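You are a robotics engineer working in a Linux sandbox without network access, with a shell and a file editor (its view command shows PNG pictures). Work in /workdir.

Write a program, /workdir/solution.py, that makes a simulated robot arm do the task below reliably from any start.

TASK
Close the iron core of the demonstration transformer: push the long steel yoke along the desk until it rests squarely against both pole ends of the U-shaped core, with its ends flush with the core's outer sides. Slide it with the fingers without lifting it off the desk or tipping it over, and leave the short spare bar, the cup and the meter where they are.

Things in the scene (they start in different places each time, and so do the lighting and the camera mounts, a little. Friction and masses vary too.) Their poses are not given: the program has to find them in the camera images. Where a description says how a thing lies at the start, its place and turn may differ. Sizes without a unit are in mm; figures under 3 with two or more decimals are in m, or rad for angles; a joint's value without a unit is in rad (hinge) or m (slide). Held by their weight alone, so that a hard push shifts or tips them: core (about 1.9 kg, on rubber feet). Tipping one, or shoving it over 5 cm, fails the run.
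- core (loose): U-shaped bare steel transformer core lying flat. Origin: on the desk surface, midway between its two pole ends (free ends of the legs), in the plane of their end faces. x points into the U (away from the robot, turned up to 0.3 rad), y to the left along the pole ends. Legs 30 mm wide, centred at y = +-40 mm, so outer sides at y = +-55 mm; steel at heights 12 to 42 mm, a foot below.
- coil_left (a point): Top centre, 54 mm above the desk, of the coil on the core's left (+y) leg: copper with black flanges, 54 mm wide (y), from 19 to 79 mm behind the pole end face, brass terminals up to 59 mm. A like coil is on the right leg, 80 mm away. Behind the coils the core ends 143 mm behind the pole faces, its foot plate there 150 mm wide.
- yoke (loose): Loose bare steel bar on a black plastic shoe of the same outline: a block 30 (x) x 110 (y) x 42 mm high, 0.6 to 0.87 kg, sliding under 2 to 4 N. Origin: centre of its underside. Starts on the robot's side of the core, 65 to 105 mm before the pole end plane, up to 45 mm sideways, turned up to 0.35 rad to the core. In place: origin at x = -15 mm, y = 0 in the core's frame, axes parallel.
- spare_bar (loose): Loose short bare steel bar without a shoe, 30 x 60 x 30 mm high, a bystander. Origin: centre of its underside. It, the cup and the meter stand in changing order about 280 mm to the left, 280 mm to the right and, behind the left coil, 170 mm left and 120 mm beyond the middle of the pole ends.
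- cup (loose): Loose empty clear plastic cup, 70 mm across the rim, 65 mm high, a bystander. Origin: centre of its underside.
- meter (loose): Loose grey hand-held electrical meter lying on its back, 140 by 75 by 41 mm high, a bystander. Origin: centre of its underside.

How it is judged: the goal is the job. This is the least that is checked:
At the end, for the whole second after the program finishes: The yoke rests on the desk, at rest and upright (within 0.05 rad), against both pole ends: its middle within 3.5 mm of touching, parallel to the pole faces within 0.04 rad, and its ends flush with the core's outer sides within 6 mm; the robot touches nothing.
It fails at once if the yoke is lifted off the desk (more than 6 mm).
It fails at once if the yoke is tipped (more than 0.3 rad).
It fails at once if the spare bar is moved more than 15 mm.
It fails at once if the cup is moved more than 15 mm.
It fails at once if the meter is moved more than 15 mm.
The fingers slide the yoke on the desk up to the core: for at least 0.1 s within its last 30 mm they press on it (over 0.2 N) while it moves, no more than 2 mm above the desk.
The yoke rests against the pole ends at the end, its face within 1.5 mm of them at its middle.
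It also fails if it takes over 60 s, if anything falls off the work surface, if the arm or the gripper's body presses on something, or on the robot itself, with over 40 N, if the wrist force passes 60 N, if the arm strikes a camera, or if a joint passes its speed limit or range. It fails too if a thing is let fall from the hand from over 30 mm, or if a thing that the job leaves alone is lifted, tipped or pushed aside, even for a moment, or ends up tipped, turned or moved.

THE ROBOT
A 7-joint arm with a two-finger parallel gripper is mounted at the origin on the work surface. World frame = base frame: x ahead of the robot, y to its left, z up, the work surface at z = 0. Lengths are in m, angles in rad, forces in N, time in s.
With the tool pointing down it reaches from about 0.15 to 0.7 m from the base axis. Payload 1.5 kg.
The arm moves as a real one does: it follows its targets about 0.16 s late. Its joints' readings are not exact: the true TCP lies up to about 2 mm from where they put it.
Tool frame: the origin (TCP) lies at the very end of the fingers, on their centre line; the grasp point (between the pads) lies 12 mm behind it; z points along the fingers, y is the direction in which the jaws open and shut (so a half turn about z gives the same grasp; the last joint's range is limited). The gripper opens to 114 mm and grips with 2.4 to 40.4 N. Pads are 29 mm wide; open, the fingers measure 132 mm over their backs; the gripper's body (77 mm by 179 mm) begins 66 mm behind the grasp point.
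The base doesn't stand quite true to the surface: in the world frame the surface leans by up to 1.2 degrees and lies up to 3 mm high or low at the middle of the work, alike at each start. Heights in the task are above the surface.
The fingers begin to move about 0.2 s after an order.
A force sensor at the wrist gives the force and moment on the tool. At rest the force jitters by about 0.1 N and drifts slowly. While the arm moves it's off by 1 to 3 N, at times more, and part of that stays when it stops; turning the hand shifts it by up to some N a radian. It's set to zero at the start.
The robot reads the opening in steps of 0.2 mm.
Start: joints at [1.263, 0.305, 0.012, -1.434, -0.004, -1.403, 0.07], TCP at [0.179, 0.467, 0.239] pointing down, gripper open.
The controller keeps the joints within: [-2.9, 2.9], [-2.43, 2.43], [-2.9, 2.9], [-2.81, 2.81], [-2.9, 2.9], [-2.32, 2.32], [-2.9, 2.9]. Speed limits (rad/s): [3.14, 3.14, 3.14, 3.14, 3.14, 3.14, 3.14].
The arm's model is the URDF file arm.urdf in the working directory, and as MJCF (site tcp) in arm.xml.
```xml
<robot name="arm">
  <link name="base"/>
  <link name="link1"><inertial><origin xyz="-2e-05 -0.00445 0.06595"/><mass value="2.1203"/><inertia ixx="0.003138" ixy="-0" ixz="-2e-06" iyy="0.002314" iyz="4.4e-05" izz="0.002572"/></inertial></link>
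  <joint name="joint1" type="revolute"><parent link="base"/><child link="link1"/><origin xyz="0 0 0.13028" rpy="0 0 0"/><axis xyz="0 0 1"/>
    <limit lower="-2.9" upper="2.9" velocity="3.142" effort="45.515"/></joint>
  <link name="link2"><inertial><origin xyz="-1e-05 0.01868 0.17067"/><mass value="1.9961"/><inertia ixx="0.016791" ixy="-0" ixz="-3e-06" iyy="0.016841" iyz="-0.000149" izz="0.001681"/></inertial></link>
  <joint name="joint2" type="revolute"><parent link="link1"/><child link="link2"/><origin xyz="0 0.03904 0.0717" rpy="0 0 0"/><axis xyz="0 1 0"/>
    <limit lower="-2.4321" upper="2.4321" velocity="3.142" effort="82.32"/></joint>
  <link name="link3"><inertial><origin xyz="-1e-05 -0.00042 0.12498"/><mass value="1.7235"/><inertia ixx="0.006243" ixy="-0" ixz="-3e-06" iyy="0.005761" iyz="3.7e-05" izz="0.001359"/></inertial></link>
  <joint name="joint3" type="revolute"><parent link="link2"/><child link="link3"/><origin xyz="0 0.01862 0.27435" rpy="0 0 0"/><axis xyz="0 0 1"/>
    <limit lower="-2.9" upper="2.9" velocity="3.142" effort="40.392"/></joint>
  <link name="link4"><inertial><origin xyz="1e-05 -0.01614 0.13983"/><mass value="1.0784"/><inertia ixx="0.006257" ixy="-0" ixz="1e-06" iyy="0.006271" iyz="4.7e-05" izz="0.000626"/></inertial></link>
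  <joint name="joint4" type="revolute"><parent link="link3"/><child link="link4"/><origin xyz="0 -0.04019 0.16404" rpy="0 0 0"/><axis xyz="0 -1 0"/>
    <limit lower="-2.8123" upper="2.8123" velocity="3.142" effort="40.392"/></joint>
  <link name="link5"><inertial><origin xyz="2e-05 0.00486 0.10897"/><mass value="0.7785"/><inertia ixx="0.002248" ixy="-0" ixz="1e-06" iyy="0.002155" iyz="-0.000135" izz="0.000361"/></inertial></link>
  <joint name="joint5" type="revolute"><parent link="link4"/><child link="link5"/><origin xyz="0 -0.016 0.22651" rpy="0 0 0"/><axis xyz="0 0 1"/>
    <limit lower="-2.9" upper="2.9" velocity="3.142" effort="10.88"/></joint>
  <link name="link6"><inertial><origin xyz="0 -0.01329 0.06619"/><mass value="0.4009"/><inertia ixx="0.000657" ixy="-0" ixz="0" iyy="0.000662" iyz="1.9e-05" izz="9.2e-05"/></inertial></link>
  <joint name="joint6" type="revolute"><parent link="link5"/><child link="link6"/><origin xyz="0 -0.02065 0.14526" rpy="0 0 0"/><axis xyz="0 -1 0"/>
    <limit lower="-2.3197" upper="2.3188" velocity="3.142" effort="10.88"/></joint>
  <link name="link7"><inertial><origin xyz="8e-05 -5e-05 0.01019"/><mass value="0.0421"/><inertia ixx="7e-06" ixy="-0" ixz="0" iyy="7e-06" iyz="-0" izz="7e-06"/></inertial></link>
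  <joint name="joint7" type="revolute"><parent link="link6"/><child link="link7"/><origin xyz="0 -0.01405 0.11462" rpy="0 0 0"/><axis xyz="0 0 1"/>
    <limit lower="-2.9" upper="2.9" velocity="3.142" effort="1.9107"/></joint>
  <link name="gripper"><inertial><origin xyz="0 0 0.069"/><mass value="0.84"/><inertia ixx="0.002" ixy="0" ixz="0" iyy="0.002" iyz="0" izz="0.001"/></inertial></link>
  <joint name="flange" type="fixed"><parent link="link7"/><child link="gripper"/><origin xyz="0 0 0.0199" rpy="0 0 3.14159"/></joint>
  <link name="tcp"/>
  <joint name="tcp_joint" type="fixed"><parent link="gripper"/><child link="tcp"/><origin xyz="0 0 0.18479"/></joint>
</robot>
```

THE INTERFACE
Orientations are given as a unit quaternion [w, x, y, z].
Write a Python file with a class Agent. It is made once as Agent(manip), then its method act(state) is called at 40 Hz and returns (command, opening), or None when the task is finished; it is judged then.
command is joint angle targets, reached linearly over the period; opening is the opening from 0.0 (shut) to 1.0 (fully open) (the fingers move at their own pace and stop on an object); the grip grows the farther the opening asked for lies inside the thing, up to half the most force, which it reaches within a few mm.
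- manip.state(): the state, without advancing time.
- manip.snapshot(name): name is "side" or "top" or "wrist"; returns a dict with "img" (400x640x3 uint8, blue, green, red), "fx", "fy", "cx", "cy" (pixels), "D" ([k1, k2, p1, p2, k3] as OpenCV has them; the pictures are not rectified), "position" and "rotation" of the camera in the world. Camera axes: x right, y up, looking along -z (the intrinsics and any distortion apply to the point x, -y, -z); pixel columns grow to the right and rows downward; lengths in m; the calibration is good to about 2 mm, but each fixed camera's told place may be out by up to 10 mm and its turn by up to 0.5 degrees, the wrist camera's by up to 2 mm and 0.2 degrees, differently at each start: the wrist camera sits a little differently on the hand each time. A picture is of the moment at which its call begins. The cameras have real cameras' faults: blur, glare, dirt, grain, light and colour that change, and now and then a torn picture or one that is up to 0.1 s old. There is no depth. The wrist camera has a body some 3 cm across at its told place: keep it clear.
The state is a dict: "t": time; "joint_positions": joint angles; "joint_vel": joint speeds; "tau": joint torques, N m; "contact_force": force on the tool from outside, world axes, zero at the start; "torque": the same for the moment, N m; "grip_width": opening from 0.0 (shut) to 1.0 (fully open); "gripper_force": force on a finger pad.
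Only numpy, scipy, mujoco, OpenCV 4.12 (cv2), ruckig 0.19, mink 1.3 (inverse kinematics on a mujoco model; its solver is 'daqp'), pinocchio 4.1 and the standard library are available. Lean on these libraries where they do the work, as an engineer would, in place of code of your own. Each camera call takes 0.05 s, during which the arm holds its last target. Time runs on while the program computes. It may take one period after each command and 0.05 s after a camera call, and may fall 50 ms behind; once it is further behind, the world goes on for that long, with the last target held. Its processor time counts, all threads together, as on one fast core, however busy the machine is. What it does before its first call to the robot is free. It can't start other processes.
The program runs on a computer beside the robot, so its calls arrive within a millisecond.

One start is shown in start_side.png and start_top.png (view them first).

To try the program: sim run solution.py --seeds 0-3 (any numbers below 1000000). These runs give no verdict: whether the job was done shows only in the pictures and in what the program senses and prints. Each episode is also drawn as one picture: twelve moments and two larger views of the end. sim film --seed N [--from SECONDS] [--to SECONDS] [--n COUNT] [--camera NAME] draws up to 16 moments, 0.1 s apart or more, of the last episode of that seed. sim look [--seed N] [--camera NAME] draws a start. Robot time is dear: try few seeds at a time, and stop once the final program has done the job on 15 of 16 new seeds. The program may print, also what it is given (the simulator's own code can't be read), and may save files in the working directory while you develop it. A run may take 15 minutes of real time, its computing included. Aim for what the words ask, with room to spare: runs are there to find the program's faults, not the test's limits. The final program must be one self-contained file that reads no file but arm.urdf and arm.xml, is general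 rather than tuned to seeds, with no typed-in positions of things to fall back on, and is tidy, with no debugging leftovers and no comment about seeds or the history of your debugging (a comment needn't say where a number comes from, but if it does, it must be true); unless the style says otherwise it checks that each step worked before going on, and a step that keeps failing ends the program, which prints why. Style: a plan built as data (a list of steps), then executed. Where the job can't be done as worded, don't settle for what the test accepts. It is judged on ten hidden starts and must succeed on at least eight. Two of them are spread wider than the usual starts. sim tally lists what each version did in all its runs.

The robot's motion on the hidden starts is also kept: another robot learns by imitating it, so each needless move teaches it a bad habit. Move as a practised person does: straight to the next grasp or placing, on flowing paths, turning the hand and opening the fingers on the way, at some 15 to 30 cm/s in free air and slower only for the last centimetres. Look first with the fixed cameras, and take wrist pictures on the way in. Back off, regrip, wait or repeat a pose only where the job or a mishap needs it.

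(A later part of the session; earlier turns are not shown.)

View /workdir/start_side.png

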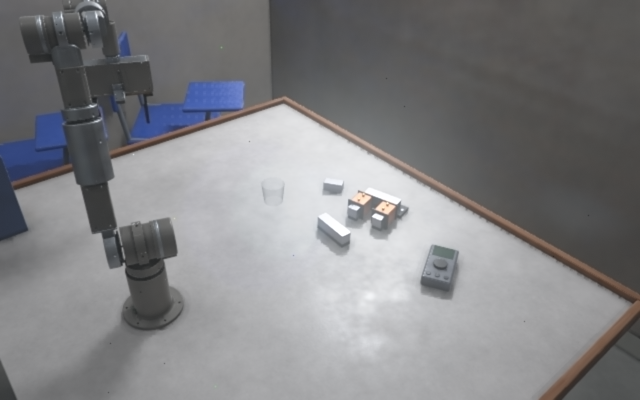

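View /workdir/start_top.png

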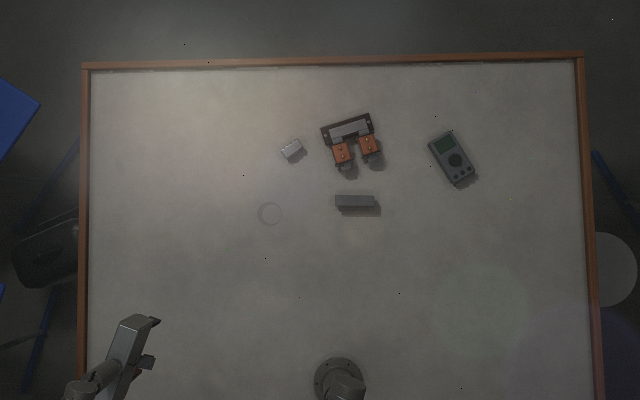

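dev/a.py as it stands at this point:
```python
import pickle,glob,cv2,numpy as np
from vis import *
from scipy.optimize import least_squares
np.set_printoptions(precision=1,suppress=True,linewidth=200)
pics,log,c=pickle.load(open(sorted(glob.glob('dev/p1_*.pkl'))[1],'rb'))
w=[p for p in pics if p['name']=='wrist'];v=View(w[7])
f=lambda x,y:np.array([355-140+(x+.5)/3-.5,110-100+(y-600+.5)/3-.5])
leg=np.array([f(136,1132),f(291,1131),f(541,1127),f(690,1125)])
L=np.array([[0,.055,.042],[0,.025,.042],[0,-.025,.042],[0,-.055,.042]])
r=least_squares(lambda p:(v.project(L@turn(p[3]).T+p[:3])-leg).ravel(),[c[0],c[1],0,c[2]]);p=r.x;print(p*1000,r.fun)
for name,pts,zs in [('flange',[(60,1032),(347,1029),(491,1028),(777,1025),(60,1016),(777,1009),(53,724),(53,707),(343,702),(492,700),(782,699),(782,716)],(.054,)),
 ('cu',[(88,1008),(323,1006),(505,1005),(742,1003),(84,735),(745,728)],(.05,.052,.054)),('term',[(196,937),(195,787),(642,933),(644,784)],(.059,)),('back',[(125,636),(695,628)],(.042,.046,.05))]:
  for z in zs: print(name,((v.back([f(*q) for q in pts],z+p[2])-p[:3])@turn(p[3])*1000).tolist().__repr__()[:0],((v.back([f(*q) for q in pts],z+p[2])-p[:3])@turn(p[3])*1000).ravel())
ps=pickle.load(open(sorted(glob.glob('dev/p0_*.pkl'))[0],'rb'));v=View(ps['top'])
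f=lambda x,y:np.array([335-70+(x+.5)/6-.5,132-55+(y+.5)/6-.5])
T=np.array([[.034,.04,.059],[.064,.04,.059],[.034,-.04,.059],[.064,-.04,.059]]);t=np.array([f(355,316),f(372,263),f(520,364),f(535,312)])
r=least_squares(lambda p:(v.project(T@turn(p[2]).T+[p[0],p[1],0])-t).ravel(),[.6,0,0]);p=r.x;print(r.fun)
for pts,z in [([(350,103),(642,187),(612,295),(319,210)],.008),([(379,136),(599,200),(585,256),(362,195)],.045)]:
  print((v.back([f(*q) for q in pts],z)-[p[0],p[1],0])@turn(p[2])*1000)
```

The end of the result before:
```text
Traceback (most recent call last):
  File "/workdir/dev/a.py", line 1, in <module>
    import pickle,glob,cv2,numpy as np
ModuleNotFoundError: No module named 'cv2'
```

```bash
cd /workdir; echo $PYTHONPATH; python dev/a.py
```

```text
[ 597.     6.6   -0.3 -242.8] [ 0.5  0.2 -0.7 -0.2  0.   0.   0.2  0.1]
flange  [ 19.3  67.   54.   19.   13.7  54.   18.9 -13.1  54.   18.9 -66.9  54.   22.2  67.   54.   21.9 -66.9  54.   75.2  66.9  54.   78.2  66.8  54.   78.2  13.7  54.   78.3 -13.6  54.   78.2 -67.1  54.
  75.2 -67.1  54. ]
cu  [ 23.9  62.5  50.   23.6  18.   50.   23.4 -16.4  50.   23.3 -61.8  50.   74.4  62.   50.   74.3 -61.9  50. ]
cu  [ 23.8  62.1  52.   23.4  18.   52.   23.2 -16.1  52.   23.2 -61.   52.   73.7  61.6  52.   73.7 -61.1  52. ]
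cu  [ 23.6  61.7  54.   23.3  18.   54.   23.1 -15.7  54.   23.1 -60.2  54.   73.1  61.2  54.   73.1 -60.3  54. ]
term  [ 35.5  40.8  59.   62.   40.5  59.   35.4 -39.8  59.   61.7 -40.1  59. ]
back  [ 95.5  55.3  42.   95.8 -55.2  42. ]
back  [ 93.9  54.6  46.   94.2 -53.7  46. ]
back  [ 92.3  54.   50.   92.6 -52.3  50. ]
[-0.1  0.6  0.1 -0.7 -0.2  0.8  0.3 -0.7]
[[143.6  73.    8. ]
 [144.8 -74.8   8. ]
 [ 89.7 -75.5   8. ]
 [ 88.8  72.5   8. ]]
[[123.8  53.9  45. ]
 [124.3 -54.6  45. ]
 [ 96.7 -55.7  45. ]
 [ 94.4  53.6  45. ]]
```

```bash
cd /workdir; cat > solution.py <<'E'
"""Close the transformer core by pushing the yoke along the desk.

The fixed cameras find the core and the yoke; wrist pictures taken on the way
refine and track them.  A yoke that lies far to one side is first nudged along
its length with the shut fingers.  Two spread fingertips then push low on its
back, steer it square and central, and seat it on the pole ends by feel.

A pose on the desk is an array [x, y, z, yaw].  Units are m, rad, N and s.
"""
from collections import deque, namedtuple
from pathlib import Path

import cv2
import mink
import mujoco
import numpy as np
from scipy.spatial.transform import Rotation

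PERIOD = 0.025
CAMERA_TIME = 0.05

# The yoke, and how well it has to be placed.
HALF_WIDTH, HALF_LENGTH = 0.015, 0.055
GAP_OK, FLUSH_OK, SQUARE_OK = 0.0012, 0.003, 0.02

# The hand.  It leans so that the fingertips lead and touch the yoke low down.
FULL_OPENING = 0.114
SPREAD = 0.072
LEAN = 0.2
TIP_HEIGHT = 0.013
SAFE_HEIGHT = 0.065
FINGER_THICKNESS = 0.009
BEHIND = HALF_WIDTH + 0.0145 * np.cos(LEAN)  # TCP to yoke centre, pushing its back
BESIDE = HALF_LENGTH + FINGER_THICKNESS      # the same, pushing its end
STANDOFF = 0.014

# Pushing.
PUSH_SPEED, SEAT_SPEED = 0.07, 0.008
MAX_SLANT = 0.4        # sideways per forward travel that the fingertips' friction holds
MAX_TURN = 9.0         # rad per m of forward travel
RUN_IN = 0.008         # the last stretch is meant to be straight
SEAT_FORCE = 3.5       # rise over the sliding force that tells of the pole ends
BLOCKED_FORCE = 14.0
OVERTRAVEL = 0.005

SMOOTHING = 0.36       # time over which the path's corners are rounded
PICTURE_INTERVAL = 0.25
ATTEMPTS = 4


class StepFailed(Exception):
    pass


# ---------------------------------------------------------------- geometry

def turn(yaw):
    c, s = np.cos(yaw), np.sin(yaw)
    return np.array([[c, -s, 0.0], [s, c, 0.0], [0.0, 0.0, 1.0]])


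def compose(frame, local):
    return np.append(frame[:3] + turn(frame[3]) @ local[:3], frame[3] + local[3])


def relative(frame, pose):
    return np.append(turn(frame[3]).T @ (pose[:3] - frame[:3]), pose[3] - frame[3])


def inverse(pose):
    return relative(pose, np.zeros(4))


def span(reach, step):
    n = round(reach / step)
    return np.arange(-n, n + 1) * step


def hidden(points, eye, boxes):
    """Which points have one of the axis-aligned boxes between them and the eye."""
    inner = boxes + [0.0003, -0.0003]
    t = (inner - points[:, None, :, None]) / (eye - points + 1e-9)[:, None, :, None]
    enter = np.minimum(t[..., 0], t[..., 1]).max(axis=2)
    leave = np.maximum(t[..., 0], t[..., 1]).min(axis=2)
    return ((enter < leave) & (leave > 0)).any(axis=1)


class Shape:
    """A thing made of boxes (x, y and z ranges in mm), with points along their edges."""

    def __init__(self, boxes, spacing):
        self.boxes = np.array(boxes, float) / 1000
        points, tangents = [], []
        for box in self.boxes:
            for axis in range(3):
                n = int(np.ptp(box[axis]) / spacing)
                ticks = list(box)
                ticks[axis] = np.linspace(*box[axis], 2 * n + 1)[1::2]
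                points.append(np.stack(np.meshgrid(*ticks), -1).reshape(-1, 3))
                tangents.append(np.tile(np.eye(3)[axis], (4 * n, 1)))
        self.points, self.tangents = np.vstack(points), np.vstack(tangents)


def core_boxes():
    boxes = [[(95, 125), (-55, 55), (12, 42)], [(89, 143), (-75, 75), (0, 8)]]
    for y in (-40, 40):
        boxes += [[(0, 19), (y - 15, y + 15), (12, 42)],    # pole end
                  [(19, 22), (y - 27, y + 27), (0, 54)],    # flange
                  [(22, 76), (y - 22, y + 22), (5, 49)],    # winding
                  [(76, 79), (y - 27, y + 27), (0, 54)]]    # flange
    return boxes


CORE = Shape(core_boxes(), 0.005)
YOKE = Shape([[(-15, 15), (-55, 55), (12, 42)], [(-15, 15), (-55, 55), (0, 11.99)]], 0.004)


def hand_boxes(opening):
    """What hides the desk from the wrist camera, in the tool frame."""
    y = opening / 2
    return np.array([[(-0.017, 0.017), (y - 0.002, y + 0.014), (-0.08, 0.002)],
                     [(-0.017, 0.017), (-y - 0.014, -y + 0.002), (-0.08, 0.002)],
                     [(-0.04, 0.04), (-0.09, 0.09), (-0.14, -0.068)]])


# ------------------------------------------------------------------ vision

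class View:
    """One picture, with the means to fit the edges of shapes to it."""

    CHANNELS = np.array([[1 / 3, 1 / 3, 1 / 3], [-1, 0, 1], [-0.5, 1, -0.5]], np.float32)
    LOG = np.log(np.arange(256, dtype=np.float32) + 8)
    HALF_EDGE = 0.02   # the log-brightness slope per pixel that counts as half an edge

    def __init__(self, shot, blur, hand=None):
        self.image, self.hand = shot["img"], hand
        self.eye = np.array(shot["position"])
        self.axes = Rotation.from_quat(shot["rotation"], scalar_first=True).as_matrix() * [1, -1, -1]
        self.focal = np.array([shot["fx"], shot["fy"]])
        self.centre = np.array([shot["cx"], shot["cy"]])
        self.radial = np.array(shot["D"])[[0, 1, 4]]
        tones = cv2.GaussianBlur(cv2.transform(cv2.LUT(self.image, self.LOG), self.CHANNELS), (0, 0), blur)
        gx, gy = (cv2.Sobel(tones, -1, dx, 1 - dx, scale=1 / 8) for dx in (1, 0))
        total = np.ones((1, 3), np.float32)
        self.tensor = cv2.merge([cv2.transform(g, total) for g in (gx * gx, gx * gy, gy * gy)])

    def project(self, points):
        local = (points - self.eye) @ self.axes
        xy = local[..., :2] / local[..., 2:]
        r2 = (xy * xy).sum(-1, keepdims=True)
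        k1, k2, k3 = self.radial
        return xy * (1 + r2 * (k1 + r2 * (k2 + r2 * k3))) * self.focal + self.centre

    def pixels(self, points, pose):
        return self.project(points @ turn(pose[3]).T + pose[:3])

    def outline(self, shape, pose, others=()):
        """The shape's edge points in sight, and the edges' normals in the picture."""
        uv = self.pixels(shape.points, pose)
        along = self.pixels(shape.points + 0.001 * shape.tangents, pose) - uv
        length = np.linalg.norm(along, axis=1)
        size = np.array(self.image.shape[1::-1])
        keep = np.flatnonzero(((uv > 4) & (uv < size - 5)).all(axis=1) & (length > 0.3 * length.max()))
        world = shape.points @ turn(pose[3]).T + pose[:3]
        blockers = [(turn(p[3]), p[:3], s.boxes) for s, p in ((shape, pose), *others)]
        for axes, origin, boxes in blockers + ([self.hand] if self.hand else []):
            keep = keep[~hidden((world[keep] - origin) @ axes, (self.eye - origin) @ axes, boxes)]
        return shape.points[keep], along[keep, ::-1] * [1, -1] / length[keep, None]

    def slope(self, uv, normals):
        """Contrast across less contrast along the edges, at pixels uv[try, point]."""
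        tensor = cv2.remap(self.tensor, uv.astype(np.float32, copy=False), None, cv2.INTER_LINEAR)
        nx, ny = normals.T.astype(np.float32)
        excess = (nx * nx - ny * ny) * (tensor[..., 0] - tensor[..., 2]) + 4 * nx * ny * tensor[..., 1]
        return np.sqrt(np.maximum(excess, 0))

    def jacobian(self, points, pose):
        uv = self.pixels(points, pose)
        return uv, np.stack([(self.pixels(points, pose + d) - uv) / 1e-4 for d in 1e-4 * np.eye(4)], -1)

    def scores(self, shape, pose, shifts, others=(), stride=2):
        """Summed edge evidence for the shape at the pose moved by each world (x, y) shift."""
        points, normals = (a[::stride] for a in self.outline(shape, pose, others))
        if not len(points):
            return np.zeros(len(shifts))
        uv, jacobian = self.jacobian(points, pose)
        moves = shifts.astype(np.float32) @ jacobian[..., :2].reshape(-1, 2).T.astype(np.float32)
        slope = self.slope(moves.reshape(len(shifts), -1, 2) + uv.astype(np.float32), normals)
        return (slope / (slope + self.HALF_EDGE)).sum(axis=1)

    def fit(self, shape, guess, sigma, others=()):
        """Draw the pose on to the nearest edges.  Gives it, the count of edge points in
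        sight and the share of them that lie on an edge of the picture."""
        points, normals = self.outline(shape, guess, others)
        if len(points) < 12:
            return guess, len(points), 0.0
        pose, prior = guess.copy(), np.diag(np.array(sigma) ** -2.0)
        offsets = span(5, 0.25)
        for width in (3.0, 2.0, 1.5, 1.2, 1.2):
            uv, jacobian = self.jacobian(points, pose)
            slope = self.slope(uv + offsets[:, None, None] * normals, normals)
            peaks = np.zeros_like(slope)
            peaks[1:-1] = slope[1:-1] * ((slope[1:-1] >= slope[:-2]) & (slope[1:-1] > slope[2:]))
            merit = peaks / (peaks + self.HALF_EDGE) / (1 + (offsets[:, None] / width) ** 2)
            best = merit.argmax(axis=0)
            weight, miss = merit.max(axis=0) ** 2, offsets[best]
            rows = np.einsum("ni,nij->nj", normals, jacobian)
            pose += np.linalg.solve(rows.T * weight @ rows + prior, rows.T * weight @ miss + prior @ (guess - pose))
        on_edge = (np.abs(miss) <= 1.5) & (peaks[best, np.arange(len(best))] > self.HALF_EDGE / 2)
        return pose, len(points), on_edge.mean()


def shift_grid(reach_x, reach_y, step):
    return np.stack(np.meshgrid(span(reach_x, step), span(reach_y, step)), -1).reshape(-1, 2)


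def best_move(score, shifts, turns):
    """The [x, y, 0, yaw] move that does best; score(yaw) rates all the shifts at once."""
    table = np.array([score(yaw) for yaw in turns])
    i, j = np.unravel_index(table.argmax(), table.shape)
    return np.array([*shifts[j], 0.0, turns[i]])


def search(view, shape, guess, shifts, turns, others=()):
    return guess + best_move(lambda yaw: view.scores(shape, guess + [0, 0, 0, yaw], shifts, others), shifts, turns)


def find_coils(view):
    """The core's rough pose, from the two copper patches within the arm's reach."""
    cell = 0.003
    xs, ys = np.arange(0.15, 0.9, cell), span(0.45, cell)
    plane = np.stack(np.meshgrid(xs, ys, [0.049], indexing="ij"), -1)[:, :, 0]
    flat = cv2.remap(view.image, view.project(plane).astype(np.float32), None, cv2.INTER_LINEAR).astype(np.float32)
    red = (flat[..., 2] - flat[..., 1]) / (flat.sum(axis=2) + 20)
    copper = np.clip((red - np.median(red)) / 0.12, 0, 1)
    u, v = np.meshgrid(span(0.1, cell), span(0.1, cell), indexing="ij")
    best = (-np.inf, None)
    for yaw in span(0.6, 0.1):
        x, y = np.abs(u * np.cos(yaw) + v * np.sin(yaw)), np.abs(v * np.cos(yaw) - u * np.sin(yaw))
        coils = (x < 0.027) & (np.abs(y - 0.04) < 0.022)
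        around = (x < 0.045) & (y < 0.08) & ~coils
        match = cv2.filter2D(copper, -1, coils / coils.sum() - around / around.sum())
        i, j = np.unravel_index(match.argmax(), match.shape)
        if match[i, j] > best[0]:
            best = match[i, j], compose(np.array([xs[i], ys[j], 0, yaw]), [-0.049, 0, 0, 0])
    if best[0] < 0.3:
        raise StepFailed("the core's coils are not to be seen")
    return best[1]


def survey(top, side):
    """Core and yoke from the fixed cameras.  Each camera is a little out, so the
    yoke is sought relative to the core as that same camera sees it."""
    sigma = (0.005, 0.005, 1e-4, 0.05)
    views, cores = (top, side), []
    core = find_coils(top)
    for view, reach, turns in ((top, 0.006, span(0.09, 0.03)), (side, 0.036, [0.0])):
        core = search(view, CORE, core, shift_grid(reach, reach, 0.002), turns)
        core = view.fit(CORE, core, sigma)[0]
        cores.append(core)

    usual, shifts = np.array([-0.085, 0, 0, 0]), shift_grid(0.045, 0.072, 0.003)

    def score(yaw):
        return sum(view.scores(YOKE, compose(core, usual + [0, 0, 0, yaw]), shifts @ turn(core[3])[:2, :2].T, stride=3)
                   for view, core in zip(views, cores))

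    rough = usual + best_move(score, shifts, span(0.6, 0.05))
    fits = [view.fit(YOKE, compose(core, rough), (0.002, 0.002, 1e-4, 0.03)) for view, core in zip(views, cores)]
    if max(share for _, _, share in fits) < 0.5:
        raise StepFailed("the yoke is not to be seen in front of the core")
    core = np.mean(cores, axis=0)
    return core, compose(core, np.mean([relative(c, fit[0]) for c, fit in zip(cores, fits)], axis=0))


def sight(view, core, yoke, reach):
    """Core and yoke in a wrist picture, sought within reach of where they are expected.
    Either is None if too little of it shows."""
    shifts = shift_grid(reach, reach, 0.0015)
    move = best_move(lambda _: view.scores(CORE, core, shifts, [(YOKE, yoke)]) + view.scores(YOKE, yoke, shifts),
                     shifts, [0.0])
    found = []
    for shape, guess, others, near, turns in ((CORE, core, [(YOKE, yoke + move)], 0.004, [0.0]),
                                              (YOKE, yoke, [], 0.007, span(0.08, 0.02))):
        start = search(view, shape, guess + move, shift_grid(near, near, 0.001), turns, others)
        pose, count, share = view.fit(shape, start, (0.003, 0.003, 0.002, 0.01), others)
        DBG.append((count, round(share, 2)))
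        found.append(pose if count >= 25 and share >= 0.6 and abs(pose[2]) < 0.01 else None)
    return found
DBG=[]
E
cat > dev/a.py <<'E'
import sys;sys.path.insert(0,'.')
import pickle,glob,time
from solution import *
import solution as S
cv2.setNumThreads(1)
np.set_printoptions(precision=1,suppress=True,linewidth=200)
m=mujoco.MjModel.from_xml_path('arm.xml');d=mujoco.MjData(m)
def hand(st):
    d.qpos[:]=st['joint_positions'];mujoco.mj_kinematics(m,d);return d.site_xmat[0].reshape(3,3).copy(),d.site_xpos[0].copy(),hand_boxes(st['grip_width']*.114)
def draw(v,items,k=1):
    im=cv2.resize(cv2.convertScaleAbs(v.image,alpha=150/np.median(v.image)),None,fx=k,fy=k,interpolation=cv2.INTER_CUBIC)
    for sh,p,col in items:
        if p is None: continue
        for u in v.pixels(v.outline(sh,p)[0],p): cv2.circle(im,tuple(np.round(((u+.5)*k-.5)*16).astype(int)),12,col,-1,cv2.LINE_AA,4)
    return im
if __name__=='__main__':
  for k,f in enumerate(sorted(glob.glob('dev/p1_*.pkl'))):
    pics,log,c=pickle.load(open(f,'rb'))
    t=time.time();core,yoke=survey(View(pics[0],.8),View(pics[1],.8));print('survey',time.time()-t,core*1e3,yoke*1e3,relative(core,yoke)*1e3)
    ims=[]
    for p in pics:
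        if p['name']!='wrist':continue
        t=time.time();v=View(p,1.2,hand(p['st']));c,y=sight(v,core,yoke,.024)
        print('%.3f'%(time.time()-t),S.DBG[-2:],*[None if a is None else a*1e3 for a in (c,y)],relative(c,y)*1e3 if c is not None and y is not None else '')
        ims.append(draw(v,[(CORE,c,(0,255,0)),(YOKE,y,(0,0,255))]))
    cv2.imwrite(f'dev/v{k}.png',np.vstack([np.hstack(ims[i:i+3]) for i in (0,3,6)]))
E
sed -i 's/DBG.append((count, round(share, 2)))/DBG.append((count, round(float(share), 2)))/' solution.py; OMP_NUM_THREADS=1 python dev/a.py
```

View /workdir/dev/v1.png

```text
survey 1.6366333961486816 [548.7  33.5  -0.   50.9] [ 449.8   22.7    0.  -197.9] [ -99.3   -5.8    0.  -248.8]
0.039 [(52, 0.52), (197, 0.76)] None [ 451.6   34.3   -1.5 -156.6] 
0.148 [(134, 0.4), (192, 0.54)] None None 
0.094 [(123, 0.44), (180, 0.62)] None [ 450.1   35.1   -0.9 -170.6] 
0.118 [(170, 0.73), (68, 0.99)] [553.   42.4  -0.2  54.4] [ 451.5   32.     0.8 -192.1] [-101.9   -4.9    1.  -246.5]
0.096 [(85, 0.58), (68, 0.68)] None [ 450.9   32.2    1.1 -179.5] 
0.045 [(0, 0.0), (157, 0.82)] None [ 451.4   30.9    0.3 -192.6] 
0.105 [(14, 0.93), (70, 1.0)] None [ 451.4   31.8    1.  -189.5] 
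0.068 [(300, 0.73), (0, 0.0)] [552.2  42.2  -0.3  54. ] None 
0.101 [(49, 0.92), (103, 0.9)] [552.5  42.5  -0.1  51.7] [ 450.5   31.     0.5 -186. ] [-102.5   -6.2    0.7 -237.8]
survey 0.6432456970214844 [ 608.8   15.7   -0.  -241.6] [ 532.5   54.7    0.  -547.6] [ -83.4   19.6    0.  -306. ]
0.026 [(2, 0.0), (195, 0.41)] None None 
0.029 [(50, 0.3), (194, 0.58)] None None 
0.027 [(80, 0.2), (153, 0.57)] None None 
0.026 [(162, 0.75), (68, 0.94)] [ 597.3    7.3    0.1 -244.6] [ 522.8   47.1   -1.1 -553.9] [ -81.9   20.6   -1.2 -309.3]
0.025 [(136, 0.51), (68, 0.81)] None [ 522.7   47.2   -1.1 -551.8] 
0.023 [(0, 0.0), (157, 0.97)] None [ 524.1   46.8   -2.4 -552.6] 
0.022 [(41, 0.88), (68, 0.96)] [ 598.     7.     0.3 -242.8] [ 522.9   47.3   -1.2 -556.4] [ -82.6   21.    -1.6 -313.6]
0.025 [(333, 0.66), (0, 0.0)] [ 596.5    6.5   -0.8 -241.1] None 
0.041 [(74, 0.77), (123, 0.72)] [ 597.4    7.7    0.8 -246.4] [ 522.2   46.4   -0.4 -569.3] [ -82.3   19.2   -1.2 -322.9]
survey 0.4433555603027344 [552.9   8.5  -0.  272.5] [466.8 -20.4   0.  206.7] [-90.7  -4.7   0.  -65.8]
0.029 [(49, 0.41), (139, 0.62)] None [472.8 -15.    0.3 219.9] 
0.035 [(185, 0.36), (198, 0.82)] None [473.  -11.5   1.4 221.1] 
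0.034 [(157, 0.54), (180, 0.93)] None [475.  -18.6  -0.7 209.5] 
0.028 [(166, 0.77), (70, 0.94)] [563.8  10.7   0.5 276.4] [475.  -20.3  -0.2 207.3] [-94.   -5.6  -0.7 -69.1]
0.028 [(74, 0.53), (128, 0.48)] None None 
0.025 [(0, 0.0), (159, 0.92)] None [476.3 -20.5   1.8 209.1] 
0.025 [(14, 0.93), (72, 0.5)] None None 
0.027 [(293, 0.77), (0, 0.0)] [563.3  10.9   1.  270.7] None 
0.025 [(0, 0.0), (139, 0.46)] None None
```

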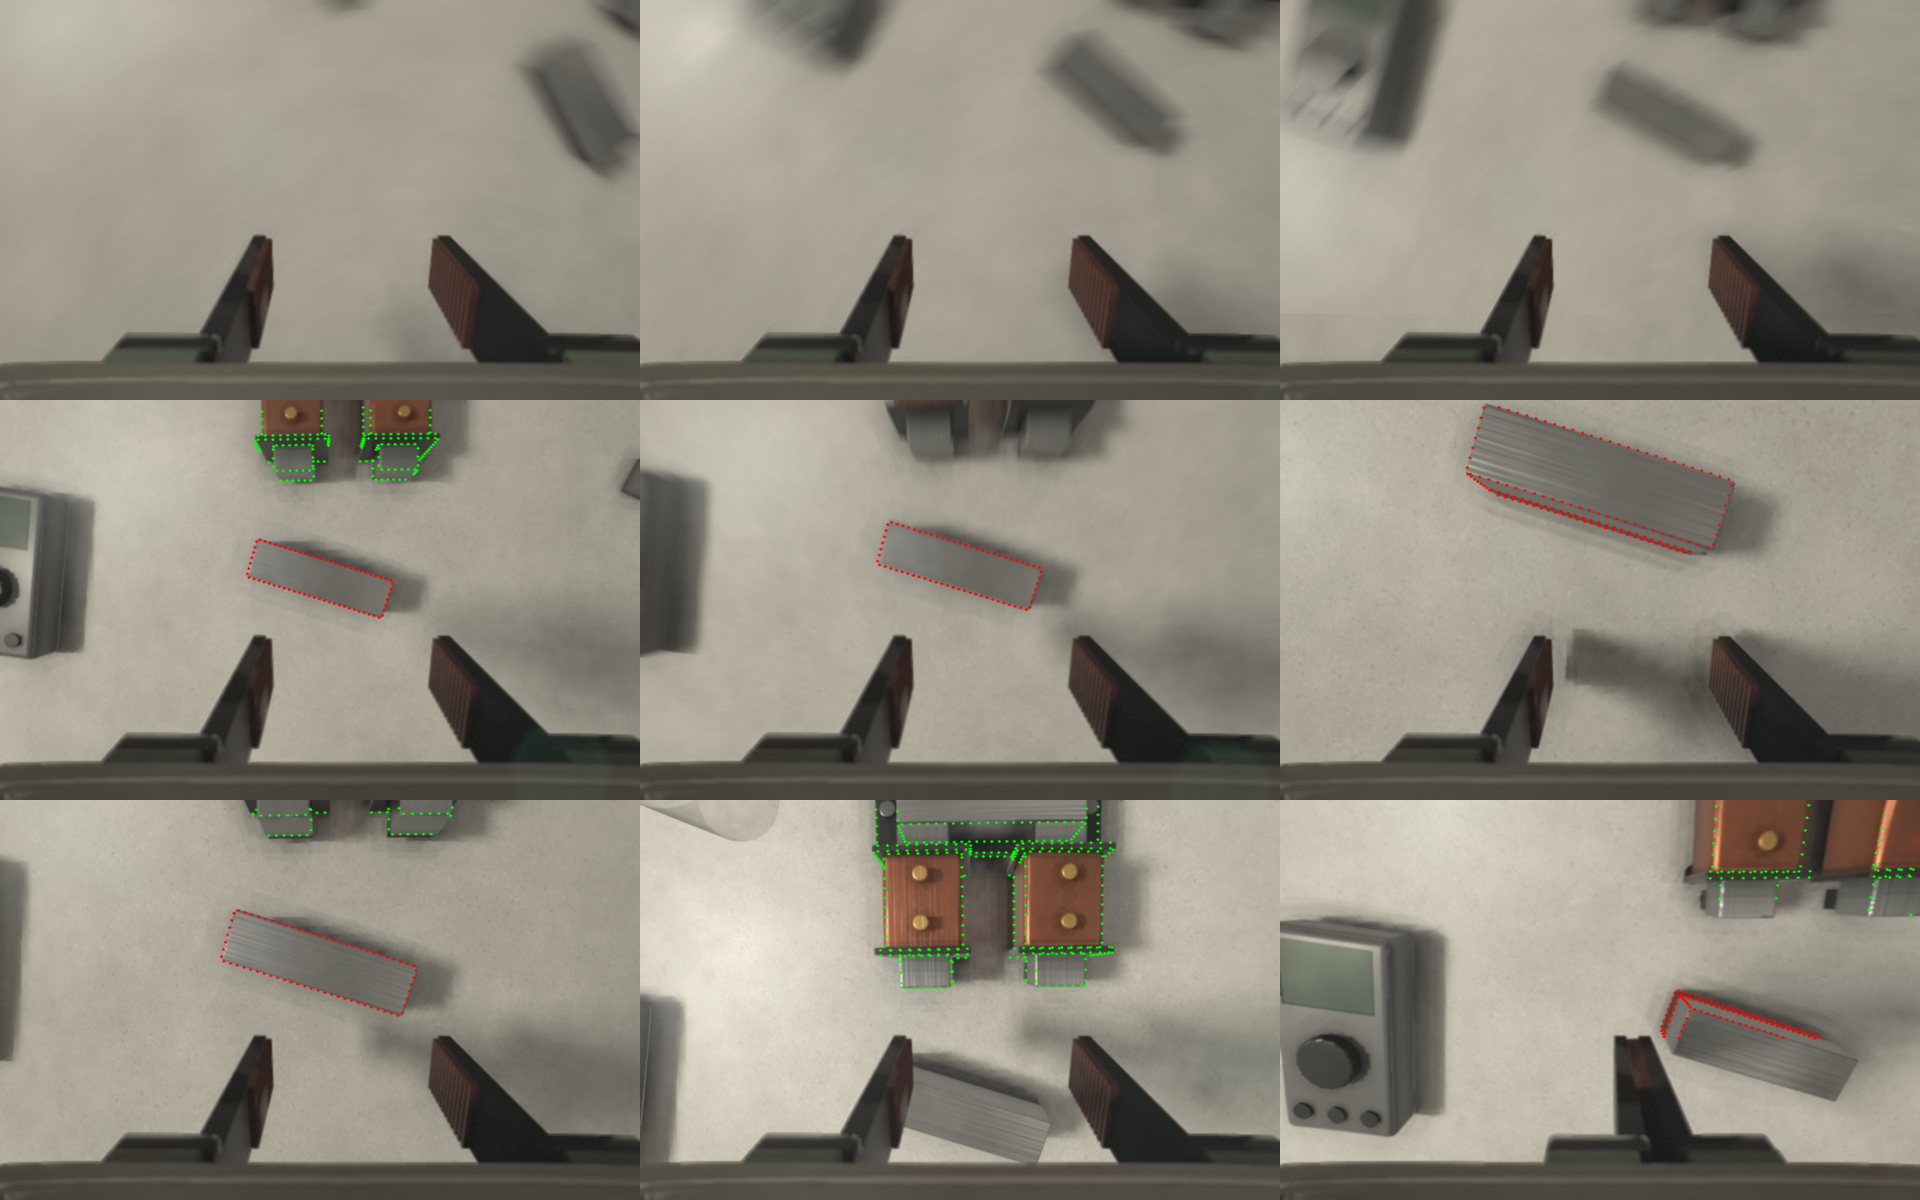

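```bash
cd /workdir; cat > dev/b.py <<'E'
from a import *
pics,log,c=pickle.load(open(sorted(glob.glob('dev/p1_*.pkl'))[2],'rb'))
w=[p for p in pics if p['name']=='wrist']
rows=[]
for i in (4,6,8):
    im=w[i]['img'];L=cv2.transform(cv2.LUT(im,View.LOG),View.CHANNELS)
    G=cv2.GaussianBlur(L,(0,0),1.2);g=np.hypot(cv2.Sobel(G,-1,1,0,scale=1/8),cv2.Sobel(G,-1,0,1,scale=1/8))
    rows.append(np.hstack([cv2.convertScaleAbs(im,alpha=2)]+[cv2.cvtColor(cv2.convertScaleAbs(a,alpha=6000),8) for a in (g[...,0],np.hypot(g[...,1],g[...,2]))]))
cv2.imwrite('dev/v.png',np.vstack(rows))
E
python dev/b.py
```

View /workdir/dev/v.png

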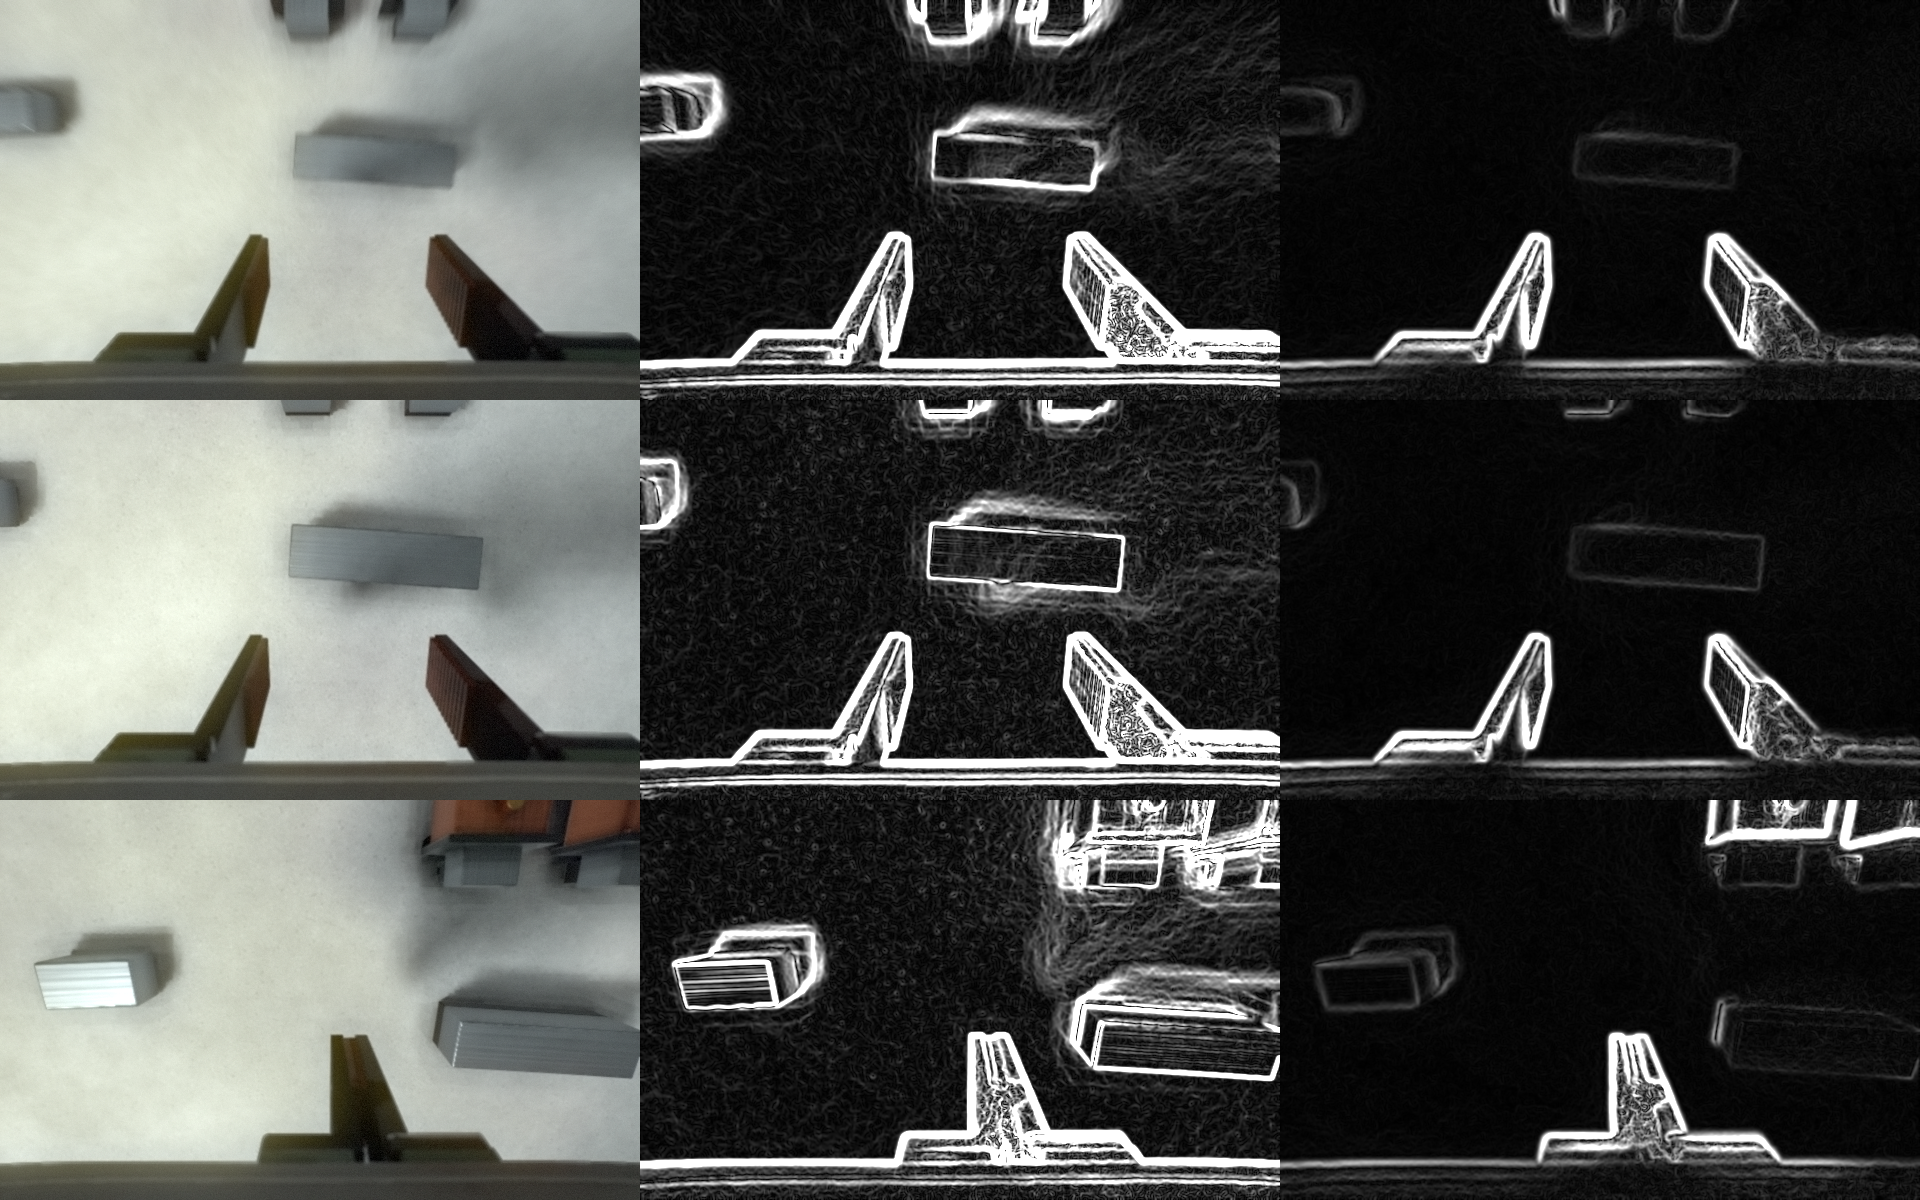

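```bash
cd /workdir; python - <<'E'
s=open('solution.py').read()
a=s.index('        points, tangents = [], []');b=s.index('def core_boxes')
s=s[:a]+'''        edges = {(axis, *box[axis], a, b) for box in self.boxes for axis in range(3)
                 for a in box[(axis + 1) % 3] for b in box[(axis + 2) % 3]}
        points, tangents = [], []
        for axis, low, high, a, b in sorted(edges):
            for t in np.linspace(low, high, 2 * int((high - low) / spacing) + 1)[1::2]:
                points.append(np.roll([t, a, b], axis))
                tangents.append(np.eye(3)[axis])
        self.points, self.tangents = np.array(points), np.array(tangents)


'''+s[b:]
s=s.replace("(0, 11.99)","(0, 12)")
s=s.replace("[(-0.04, 0.04), (-0.09, 0.09), (-0.14, -0.068)]])","[(-0.018, 0.018), (-0.09, 0.09), (-0.14, -0.068)]])")
s=s.replace("[-1, 0, 1], [-0.5, 1, -0.5]]","[-2, 0, 2], [-1, 2, -1]]").replace("HALF_EDGE = 0.02 ","HALF_EDGE = 0.015")
s=s.replace("span(0.6, 0.05))","span(0.6, 0.06))").replace("stride=3)","stride=4)")
s=s.replace("coils / coils.sum() - around / around.sum())","np.float32(coils / coils.sum() - around / around.sum()))")
s=s[:s.index("DBG=[]")]+'''DBG=[]

# ------------------------------------------------------------------ motion

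class Arm:
    """A lead point moves on straight lines; the arm is sent along a moving average
    of it, which rounds the corners and eases the starts and stops."""

    AGES = np.linspace(0, SMOOTHING, 41)
    WEIGHTS = np.hanning(41) / np.hanning(41).sum()

    def __init__(self):
        model = mujoco.MjModel.from_xml_path(str(Path(__file__).with_name("arm.xml")))
        self.sent, self.sensed = mink.Configuration(model), mink.Configuration(model)
        self.limits = [mink.ConfigurationLimit(model)]
        self.tool = mink.FrameTask("tcp", "site", position_cost=1.0, orientation_cost=0.3)
        self.elbow = mink.PostureTask(model, cost=[0, 0, 0.02, 0, 0, 0, 0])
        self.elbow.set_target(np.zeros(model.nq))

    def sense(self, state):
        self.sensed.update(state["joint_positions"])
        tcp = self.sensed.get_transform_frame_to_world("tcp", "site")
        self.axes = tcp.rotation().as_matrix()
        yaw, *self.tilt = Rotation.from_matrix(self.axes * [1, -1, -1]).as_euler("ZYX")
        self.pose = np.append(tcp.translation(), yaw)
        self.width = state["grip_width"] * FULL_OPENING
        self.force = np.array(state["contact_force"])

    def start(self, time):
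        self.sent.update(self.sensed.q)
        self.lead, self.lead_tilt, self.opening = self.pose.copy(), np.array(self.tilt), self.width
        self.trail = deque([(time, *self.lead, *self.lead_tilt)], maxlen=40)

    def halt(self):
        """Stop where the hand is now, dropping the motion still to come."""
        self.lead = self.pose.copy()
        self.trail = deque([(self.trail[-1][0], *self.lead, *self.lead_tilt)], maxlen=40)

    def advance(self, goal, distance):
        """Move the lead point towards the goal by up to this distance; gives what was left before."""
        way = goal - self.lead
        left = max(np.linalg.norm(way[:3]), 0.15 * abs(way[3]), 1e-9)
        share = min(1.0, distance / left)
        self.lead = self.lead + share * way
        self.lead_tilt = self.lead_tilt + share * ([-LEAN, 0.0] - self.lead_tilt)
        return left

    def command(self, time):
        self.trail.append((time, *self.lead, *self.lead_tilt))
        times, *columns = np.array(self.trail).T
        target = np.array([np.interp(time - self.AGES, times, column) @ self.WEIGHTS for column in columns])
        axes = Rotation.from_euler("ZYX", target[3:]).as_matrix() * [1, -1, -1]
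        self.tool.set_target(mink.SE3.from_rotation_and_translation(mink.SO3.from_matrix(axes), target[:3]))
        for _ in range(2):
            step = mink.solve_ik(self.sent, [self.tool, self.elbow], 1.0, "daqp", 1e-6, limits=self.limits)
            self.sent.integrate_inplace(step, 1.0)
        return self.sent.q.copy(), self.opening / FULL_OPENING


def steer(yoke, forward):
    """The move, in the yoke's own frame, that takes it this much further on its way
    home; the yoke's pose is in the core's frame."""
    room = max(-HALF_WIDTH - yoke[0] - RUN_IN, RUN_IN)
    slant = np.clip(np.arctan2(-yoke[1], 0.8 * room) - yoke[3], -MAX_SLANT, MAX_SLANT)
    rate = np.clip(-yoke[3] / (0.6 * room), -MAX_TURN, MAX_TURN)
    return forward * np.array([1.0, np.tan(slant), 0.0, rate])


def steered_miss(yoke):
    """How far to one side steering alone would leave the yoke before the run-in."""
    while yoke[0] < -HALF_WIDTH - RUN_IN:
        yoke = compose(yoke, steer(yoke, 0.002))
    return yoke[1]


def nudge_distance(yoke):
    """How far to slide the yoke along its length (signed) to bring it on to the core's
    axis, stopping short if its leading corner would run into the core."""
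    distance = -yoke[1] / np.cos(yoke[3])
    nearing = -distance * np.sin(yoke[3])
    room = -yoke[0] - HALF_WIDTH - HALF_LENGTH * abs(np.sin(yoke[3])) - 0.006
    return distance * np.clip(room / nearing, 0, 1) if nearing > max(room, 0.003) else distance


# -------------------------------------------------------------------- plan

Step = namedtuple("Step", "name action arguments")

# A point of a path, in the yoke's frame.  The fingers start for `opening` on the way
# to it; the hand goes no further until `until` (the name of a test of Agent) holds.
Via = namedtuple("Via", "x y z speed opening until", defaults=(None, None))


def way_down(hand, x, y, opening):
    """From wherever the hand is (in the yoke's frame) down to the desk at x, y."""
    away = hand[:2] - [x, y]
    distance = np.linalg.norm(away)
    vias = [Via(*([x, y] + away / distance * short), z, speed, opening)
            for short, z, speed in ((0.1, 0.16, 0.28), (0.03, 0.13, 0.24)) if distance > 0.25]
    return vias + [Via(x, y, 0.1, 0.18, opening) if vias else Via(x, y, SAFE_HEIGHT + 0.005, 0.15, opening),
                   Via(x, y, SAFE_HEIGHT, 0.15, until="yoke_sighted"),
                   Via(x, y, TIP_HEIGHT, 0.13, until="fingers_set")]


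def make_plan(hand, yoke):
    """The steps that close the core, for a hand pose in the yoke's frame and a
    yoke pose in the core's frame."""
    back, distance = -BEHIND - STANDOFF, nudge_distance(yoke)
    if abs(steered_miss(yoke)) > 0.002 and abs(distance) > 0.002:
        side = -np.sign(distance)
        plan = [Step("reach the yoke's end", "travel", [way_down(hand, 0.0, side * (BESIDE + STANDOFF), 0.0)]),
                Step("nudge the yoke on to the core's axis", "nudge", [side]),
                Step("go round behind the yoke", "travel", [[
                    Via(-0.01, side * (BESIDE + 0.008), TIP_HEIGHT, 0.1),
                    Via(back, side * (BESIDE + 0.008), TIP_HEIGHT, 0.15),
                    Via(back, side * 0.035, TIP_HEIGHT, 0.13),
                    Via(back, 0.0, TIP_HEIGHT, 0.1, SPREAD, "fingers_set")]])]
    else:
        plan = [Step("reach behind the yoke", "travel", [way_down(hand, back, 0.0, SPREAD)])]
    return plan + [Step("push the yoke home", "push_home", []),
                   Step("withdraw", "travel", [[Via(back, 0.0, TIP_HEIGHT + 0.008, 0.1),
                                                Via(back - 0.005, 0.0, SAFE_HEIGHT, 0.15)]]),
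                   Step("check the joint", "inspect", [])]


class Track:
    """A thing's pose: the median of its latest sightings, so that one stale or torn
    picture does no harm, or a guess until there is one."""

    def __init__(self, guess):
        self.pose, self.sightings = guess, deque(maxlen=3)

    def add(self, pose):
        if pose is not None:
            self.sightings.append(pose)
            self.pose = np.median(self.sightings, axis=0)


class Agent:
    """The steps are generators; each `yield` ends one control period."""

    def __init__(self, manip):
        cv2.setNumThreads(1)
        self.manip, self.arm = manip, Arm()
        self.job = self.run()
        self.clock = None       # the time up to which motion has been ordered
        self.core = self.yoke = None
        self.heights = [0.0]    # of the desk, as seen
        self.located = False    # whether the wrist camera has seen the yoke yet
        self.carried = None     # the yoke's pose in the hand's frame while it is pushed
        self.watching = True
        self.last_picture = -np.inf

    def act(self, state):
        self.arm.sense(state)
        self.time = state["t"]
        if self.clock is None:
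            self.arm.start(self.time)
            self.clock = self.time
        elif self.picture_due:
            self.watch()
        self.picture_due = self.wants_picture()
        # The arm holds its target during a picture: run half of that time ahead.
        clock = max(self.clock + 0.001, self.time + PERIOD + self.picture_due * CAMERA_TIME / 2)
        self.dt, self.clock = min(clock - self.clock, 3 * PERIOD), clock
        try:
            next(self.job)
        except StopIteration:
            return None
        return self.arm.command(self.clock)

    def run(self):
        for _ in range(ATTEMPTS):
            step = Step("look", "look", [])
            try:
                if not self.located:
                    self.look()
                for step in make_plan(relative(self.on_desk(self.yoke.pose), self.arm.lead), self.placing()):
                    DBG.append((self.time, step.name, self.placing()*1e3))
                    yield from getattr(self, step.action)(*step.arguments)
                return
            except StepFailed as failure:
                reason = f"could not {step.name}: {failure}"
                print(reason)
                yield from self.get_clear()
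        print(f"giving up after {ATTEMPTS} attempts; {reason}")

    # ---- knowing where things are

    def look(self):
        top, side = (self.manip.snapshot(name) for name in ("top", "side"))
        self.core, self.yoke = map(Track, survey(View(top, 0.8), View(side, 0.8)))

    def wants_picture(self):
        return (self.watching and self.yoke is not None
                and self.time - self.last_picture >= PICTURE_INTERVAL
                and np.linalg.norm(self.arm.pose[:3] - self.yoke.pose[:3]) < 0.19)

    def watch(self):
        hand, yoke = self.arm.pose, self.yoke.pose
        view = View(self.manip.snapshot("wrist"), 1.2, (self.arm.axes, hand[:3], hand_boxes(self.arm.width)))
        self.last_picture = self.time
        touching = self.carried and relative(hand, yoke)[0] < self.carried.pose[0] - 0.002
        if touching:
            yoke = compose(hand, self.carried.pose)
        settled = len(self.yoke.sightings) >= 2
        core, yoke = sight(view, self.core.pose, yoke, 0.006 if settled else 0.027)
        if core is None and yoke is not None and not self.core.sightings:
            self.core.pose = self.core.pose + (yoke - self.yoke.pose) * [1, 1, 0, 0] * (not self.located)
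        self.core.add(core)
        if yoke is not None:
            self.located = True
            self.heights.append(yoke[2])
            if touching:
                self.carried.add(relative(hand, yoke))
            elif not self.carried:
                self.yoke.add(yoke)
        self.time = self.manip.state()["t"]

    def on_desk(self, pose):
        return np.array([pose[0], pose[1], np.median(self.heights), pose[3]])

    def placing(self):
        return relative(self.core.pose, self.yoke.pose)

    def yoke_sighted(self):
        return len(self.yoke.sightings) > 0

    def fingers_set(self):
        return abs(self.arm.width - self.arm.opening) < 0.025

    # ---- the steps

    def go(self, goal, speed):
        """Lead the hand to goal(), which may shift as pictures come in."""
        calm = self.arm.force
        while (left := self.arm.advance(goal(), speed * self.dt)) > speed * self.dt:
            if np.linalg.norm(self.arm.force - calm) > BLOCKED_FORCE:
                self.arm.halt()
                raise StepFailed("the hand met something")
            yield
        self.dt -= left / speed

    def wait(self, test, patience):
        end = self.time + patience
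        while not test():
            if self.time > end:
                return False
            yield
        return True

    def travel(self, vias):
        for via in vias:
            if via.opening is not None:
                self.arm.opening = via.opening
            yield from self.go(lambda: compose(self.on_desk(self.yoke.pose), [via.x, via.y, via.z, 0.0]), via.speed)
            if via.until and not (yield from self.wait(getattr(self, via.until), 2.0)):
                raise StepFailed(f"waited in vain for {via.until}")

    def nudge(self, side):
        """Slide the yoke lengthwise with the back of a finger."""
        def end():
            return compose(self.yoke.pose, [0.0, nudge_distance(self.placing()), 0.0, 0.0])

        def beside(yoke):
            return compose(self.on_desk(yoke), [0.0, side * BESIDE, TIP_HEIGHT, 0.0])

        yield from self.go(lambda: beside(self.yoke.pose), PUSH_SPEED)
        self.watching = self.picture_due = False
        yield from self.go(lambda: beside(end()), PUSH_SPEED)
        self.yoke = Track(end())
        self.last_picture, self.watching = self.time + SMOOTHING, True

    def push_home(self):
        """Steer the yoke on to the pole ends and press until they are felt."""
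        arm = self.arm
        yield from self.go(lambda: compose(self.on_desk(self.yoke.pose), [-BEHIND, 0.0, TIP_HEIGHT, 0.0]), PUSH_SPEED)
        self.carried = Track(relative(arm.lead, self.yoke.pose))
        calm, sliding = arm.force, deque(maxlen=20)
        while True:
            yoke = compose(arm.lead, self.carried.pose)
            aimed = relative(self.core.pose, yoke)
            gap = -HALF_WIDTH - relative(self.core.pose, compose(arm.pose, self.carried.pose))[0]
            force = (calm - arm.force) @ turn(arm.pose[3])[:, 0]
            if force > BLOCKED_FORCE or (gap < 0.003 and sliding and force > np.median(sliding) + SEAT_FORCE):
                break
            if gap > 0.002 or len(sliding) < 5:
                sliding.append(force)
            if aimed[0] > -HALF_WIDTH + OVERTRAVEL + 0.004:
                break
            speed = np.clip(5.0 * (-HALF_WIDTH - aimed[0] - 0.001), SEAT_SPEED, PUSH_SPEED)
            self.watching = gap > 0.004
            arm.lead = compose(compose(yoke, steer(aimed, speed * self.dt)), inverse(self.carried.pose))
            arm.lead[2] = self.on_desk(yoke)[2] + TIP_HEIGHT
            DBG.append((self.time, 'push', gap*1e3, force, aimed*1e3, self.carried.pose*1e3))
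            yield
        arm.halt()
        self.yoke, self.carried = Track(compose(arm.pose, self.carried.pose)), None
        self.core, self.watching = Track(self.core.pose), True

    def inspect(self):
        yield from self.wait(lambda: False, SMOOTHING)
        yield from self.wait(lambda: min(len(self.yoke.sightings), len(self.core.sightings)) >= 3, 1.0)
        if not (self.yoke.sightings and self.core.sightings):
            raise StepFailed("the wrist camera does not show it")
        x, y, _, yaw = self.placing()
        report = f"gap {-1000 * (x + HALF_WIDTH):.1f} mm, {1000 * y:.1f} mm sideways, turned {yaw:.3f} rad"
        if -x - HALF_WIDTH > GAP_OK or abs(y) > FLUSH_OK or abs(yaw) > SQUARE_OK:
            raise StepFailed(report)
        print(f"core closed: {report}")

    def get_clear(self):
        self.watching = True
        above = self.arm.lead.copy()
        above[2] = max(above[2], SAFE_HEIGHT)
        yield from self.go(lambda: above, 0.1)
        yield from self.wait(lambda: False, SMOOTHING)
'''
s=s.replace('np.append(frame[:3] + turn(frame[3]) @ local[:3]','np.append(frame[:3] + turn(frame[3]) @ local[:3]')
s=s.replace('Path(__file__).with_name("arm.xml")','"arm.xml"').replace('str("arm.xml")','"arm.xml"').replace("from pathlib import Path\n","")
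open('solution.py','w').write(s)
E
OMP_NUM_THREADS=1 python dev/a.py
```

```text
survey 1.110846757888794 [548.8  33.1  -0.   55.7] [ 449.4   22.6   -0.  -189.9] [ -99.8   -4.9    0.  -245.6]
0.033 [(57, 0.54), (166, 0.77)] None [ 451.6   34.3   -1.8 -157.5] 
0.130 [(137, 0.42), (160, 0.54)] None None 
0.081 [(126, 0.46), (147, 0.44)] None None 
0.097 [(170, 0.69), (68, 0.99)] [552.8  42.4   1.1  56.4] [ 451.5   31.9    0.6 -190.5] [-101.8   -4.8   -0.5 -246.9]
0.064 [(85, 0.59), (68, 0.9)] None [ 451.3   32.1    2.3 -189.4] 
0.034 [(0, 0.0), (130, 0.88)] None [ 451.8   31.    -0.7 -189.1] 
0.056 [(14, 0.93), (70, 1.0)] None [ 451.4   31.8    1.  -188.3] 
0.053 [(298, 0.71), (49, 1.0)] [552.   42.4   1.2  53.4] [ 450.3   31.7    0.5 -186.1] [-102.1   -5.3   -0.7 -239.5]
0.054 [(29, 0.93), (161, 0.86)] [552.5  42.3  -0.3  53.4] [ 450.3   30.7   -0.6 -188.2] [-102.6   -6.1   -0.3 -241.7]
survey 0.4617137908935547 [ 608.9   15.5    0.  -241. ] [ 533.3   55.4   -0.  -548.7] [ -83.    20.7   -0.  -307.8]
0.034 [(2, 0.0), (163, 0.26)] None None 
0.035 [(51, 0.25), (163, 0.58)] None None 
0.033 [(73, 0.23), (125, 0.6)] None [ 518.2   49.1    0.7 -507. ] 
0.037 [(162, 0.78), (68, 0.94)] [ 597.3    7.2   -0.4 -245.5] [ 522.8   47.2   -1.1 -554.3] [ -81.9   20.7   -0.7 -308.8]
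0.033 [(135, 0.62), (68, 0.82)] [ 597.6    7.3   -0.8 -252.8] [ 522.7   47.1   -1.2 -552.2] [ -82.4   19.8   -0.4 -299.3]
0.028 [(0, 0.0), (130, 0.95)] None [ 523.9   46.9   -2.2 -553.9] 
0.025 [(41, 0.85), (68, 0.99)] [ 598.2    7.2   -0.1 -242.9] [ 522.9   47.3   -1.2 -556.4] [ -82.7   20.9   -1.2 -313.4]
0.037 [(320, 0.72), (74, 0.69)] [ 596.6    6.9    0.2 -244.5] [ 528.2   39.4   -0.8 -555.4] [ -74.2   15.1   -1.  -310.9]
0.033 [(70, 0.97), (163, 0.8)] [ 596.8    7.1    0.  -241.1] [ 522.3   46.2   -1.  -562.9] [ -81.7   20.2   -1.  -321.8]
survey 0.33913731575012207 [553.3   8.6  -0.  270.5] [467.6 -20.9  -0.  194.3] [-90.6  -5.5   0.  -76.2]
0.032 [(45, 0.44), (133, 0.68)] None [475.  -22.9   1.  189.7] 
0.036 [(187, 0.39), (167, 0.78)] None [474.6 -17.7   0.8 225.8] 
0.035 [(159, 0.51), (147, 0.94)] None [474.9 -18.5  -1.2 212. ] 
0.029 [(165, 0.77), (70, 0.97)] [563.7  10.7  -0.3 276. ] [475.  -20.3  -0.2 208.1] [-93.8  -5.7   0.2 -67.9]
0.030 [(74, 0.53), (73, 0.86)] None [475.4 -20.4   1.4 212.3] 
0.028 [(0, 0.0), (133, 0.89)] None [476.5 -20.1   0.3 211.8] 
0.027 [(14, 0.86), (72, 0.94)] None [475.6 -20.4   2.  212.6] 
0.036 [(293, 0.76), (70, 0.8)] [563.3  11.    1.1 269.3] [475.  -20.3   1.  209.4] [-93.5  -6.7  -0.2 -60. ]
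0.030 [(0, 0.0), (156, 0.9)] None [475.3 -22.1  -1.7 207.4]
```

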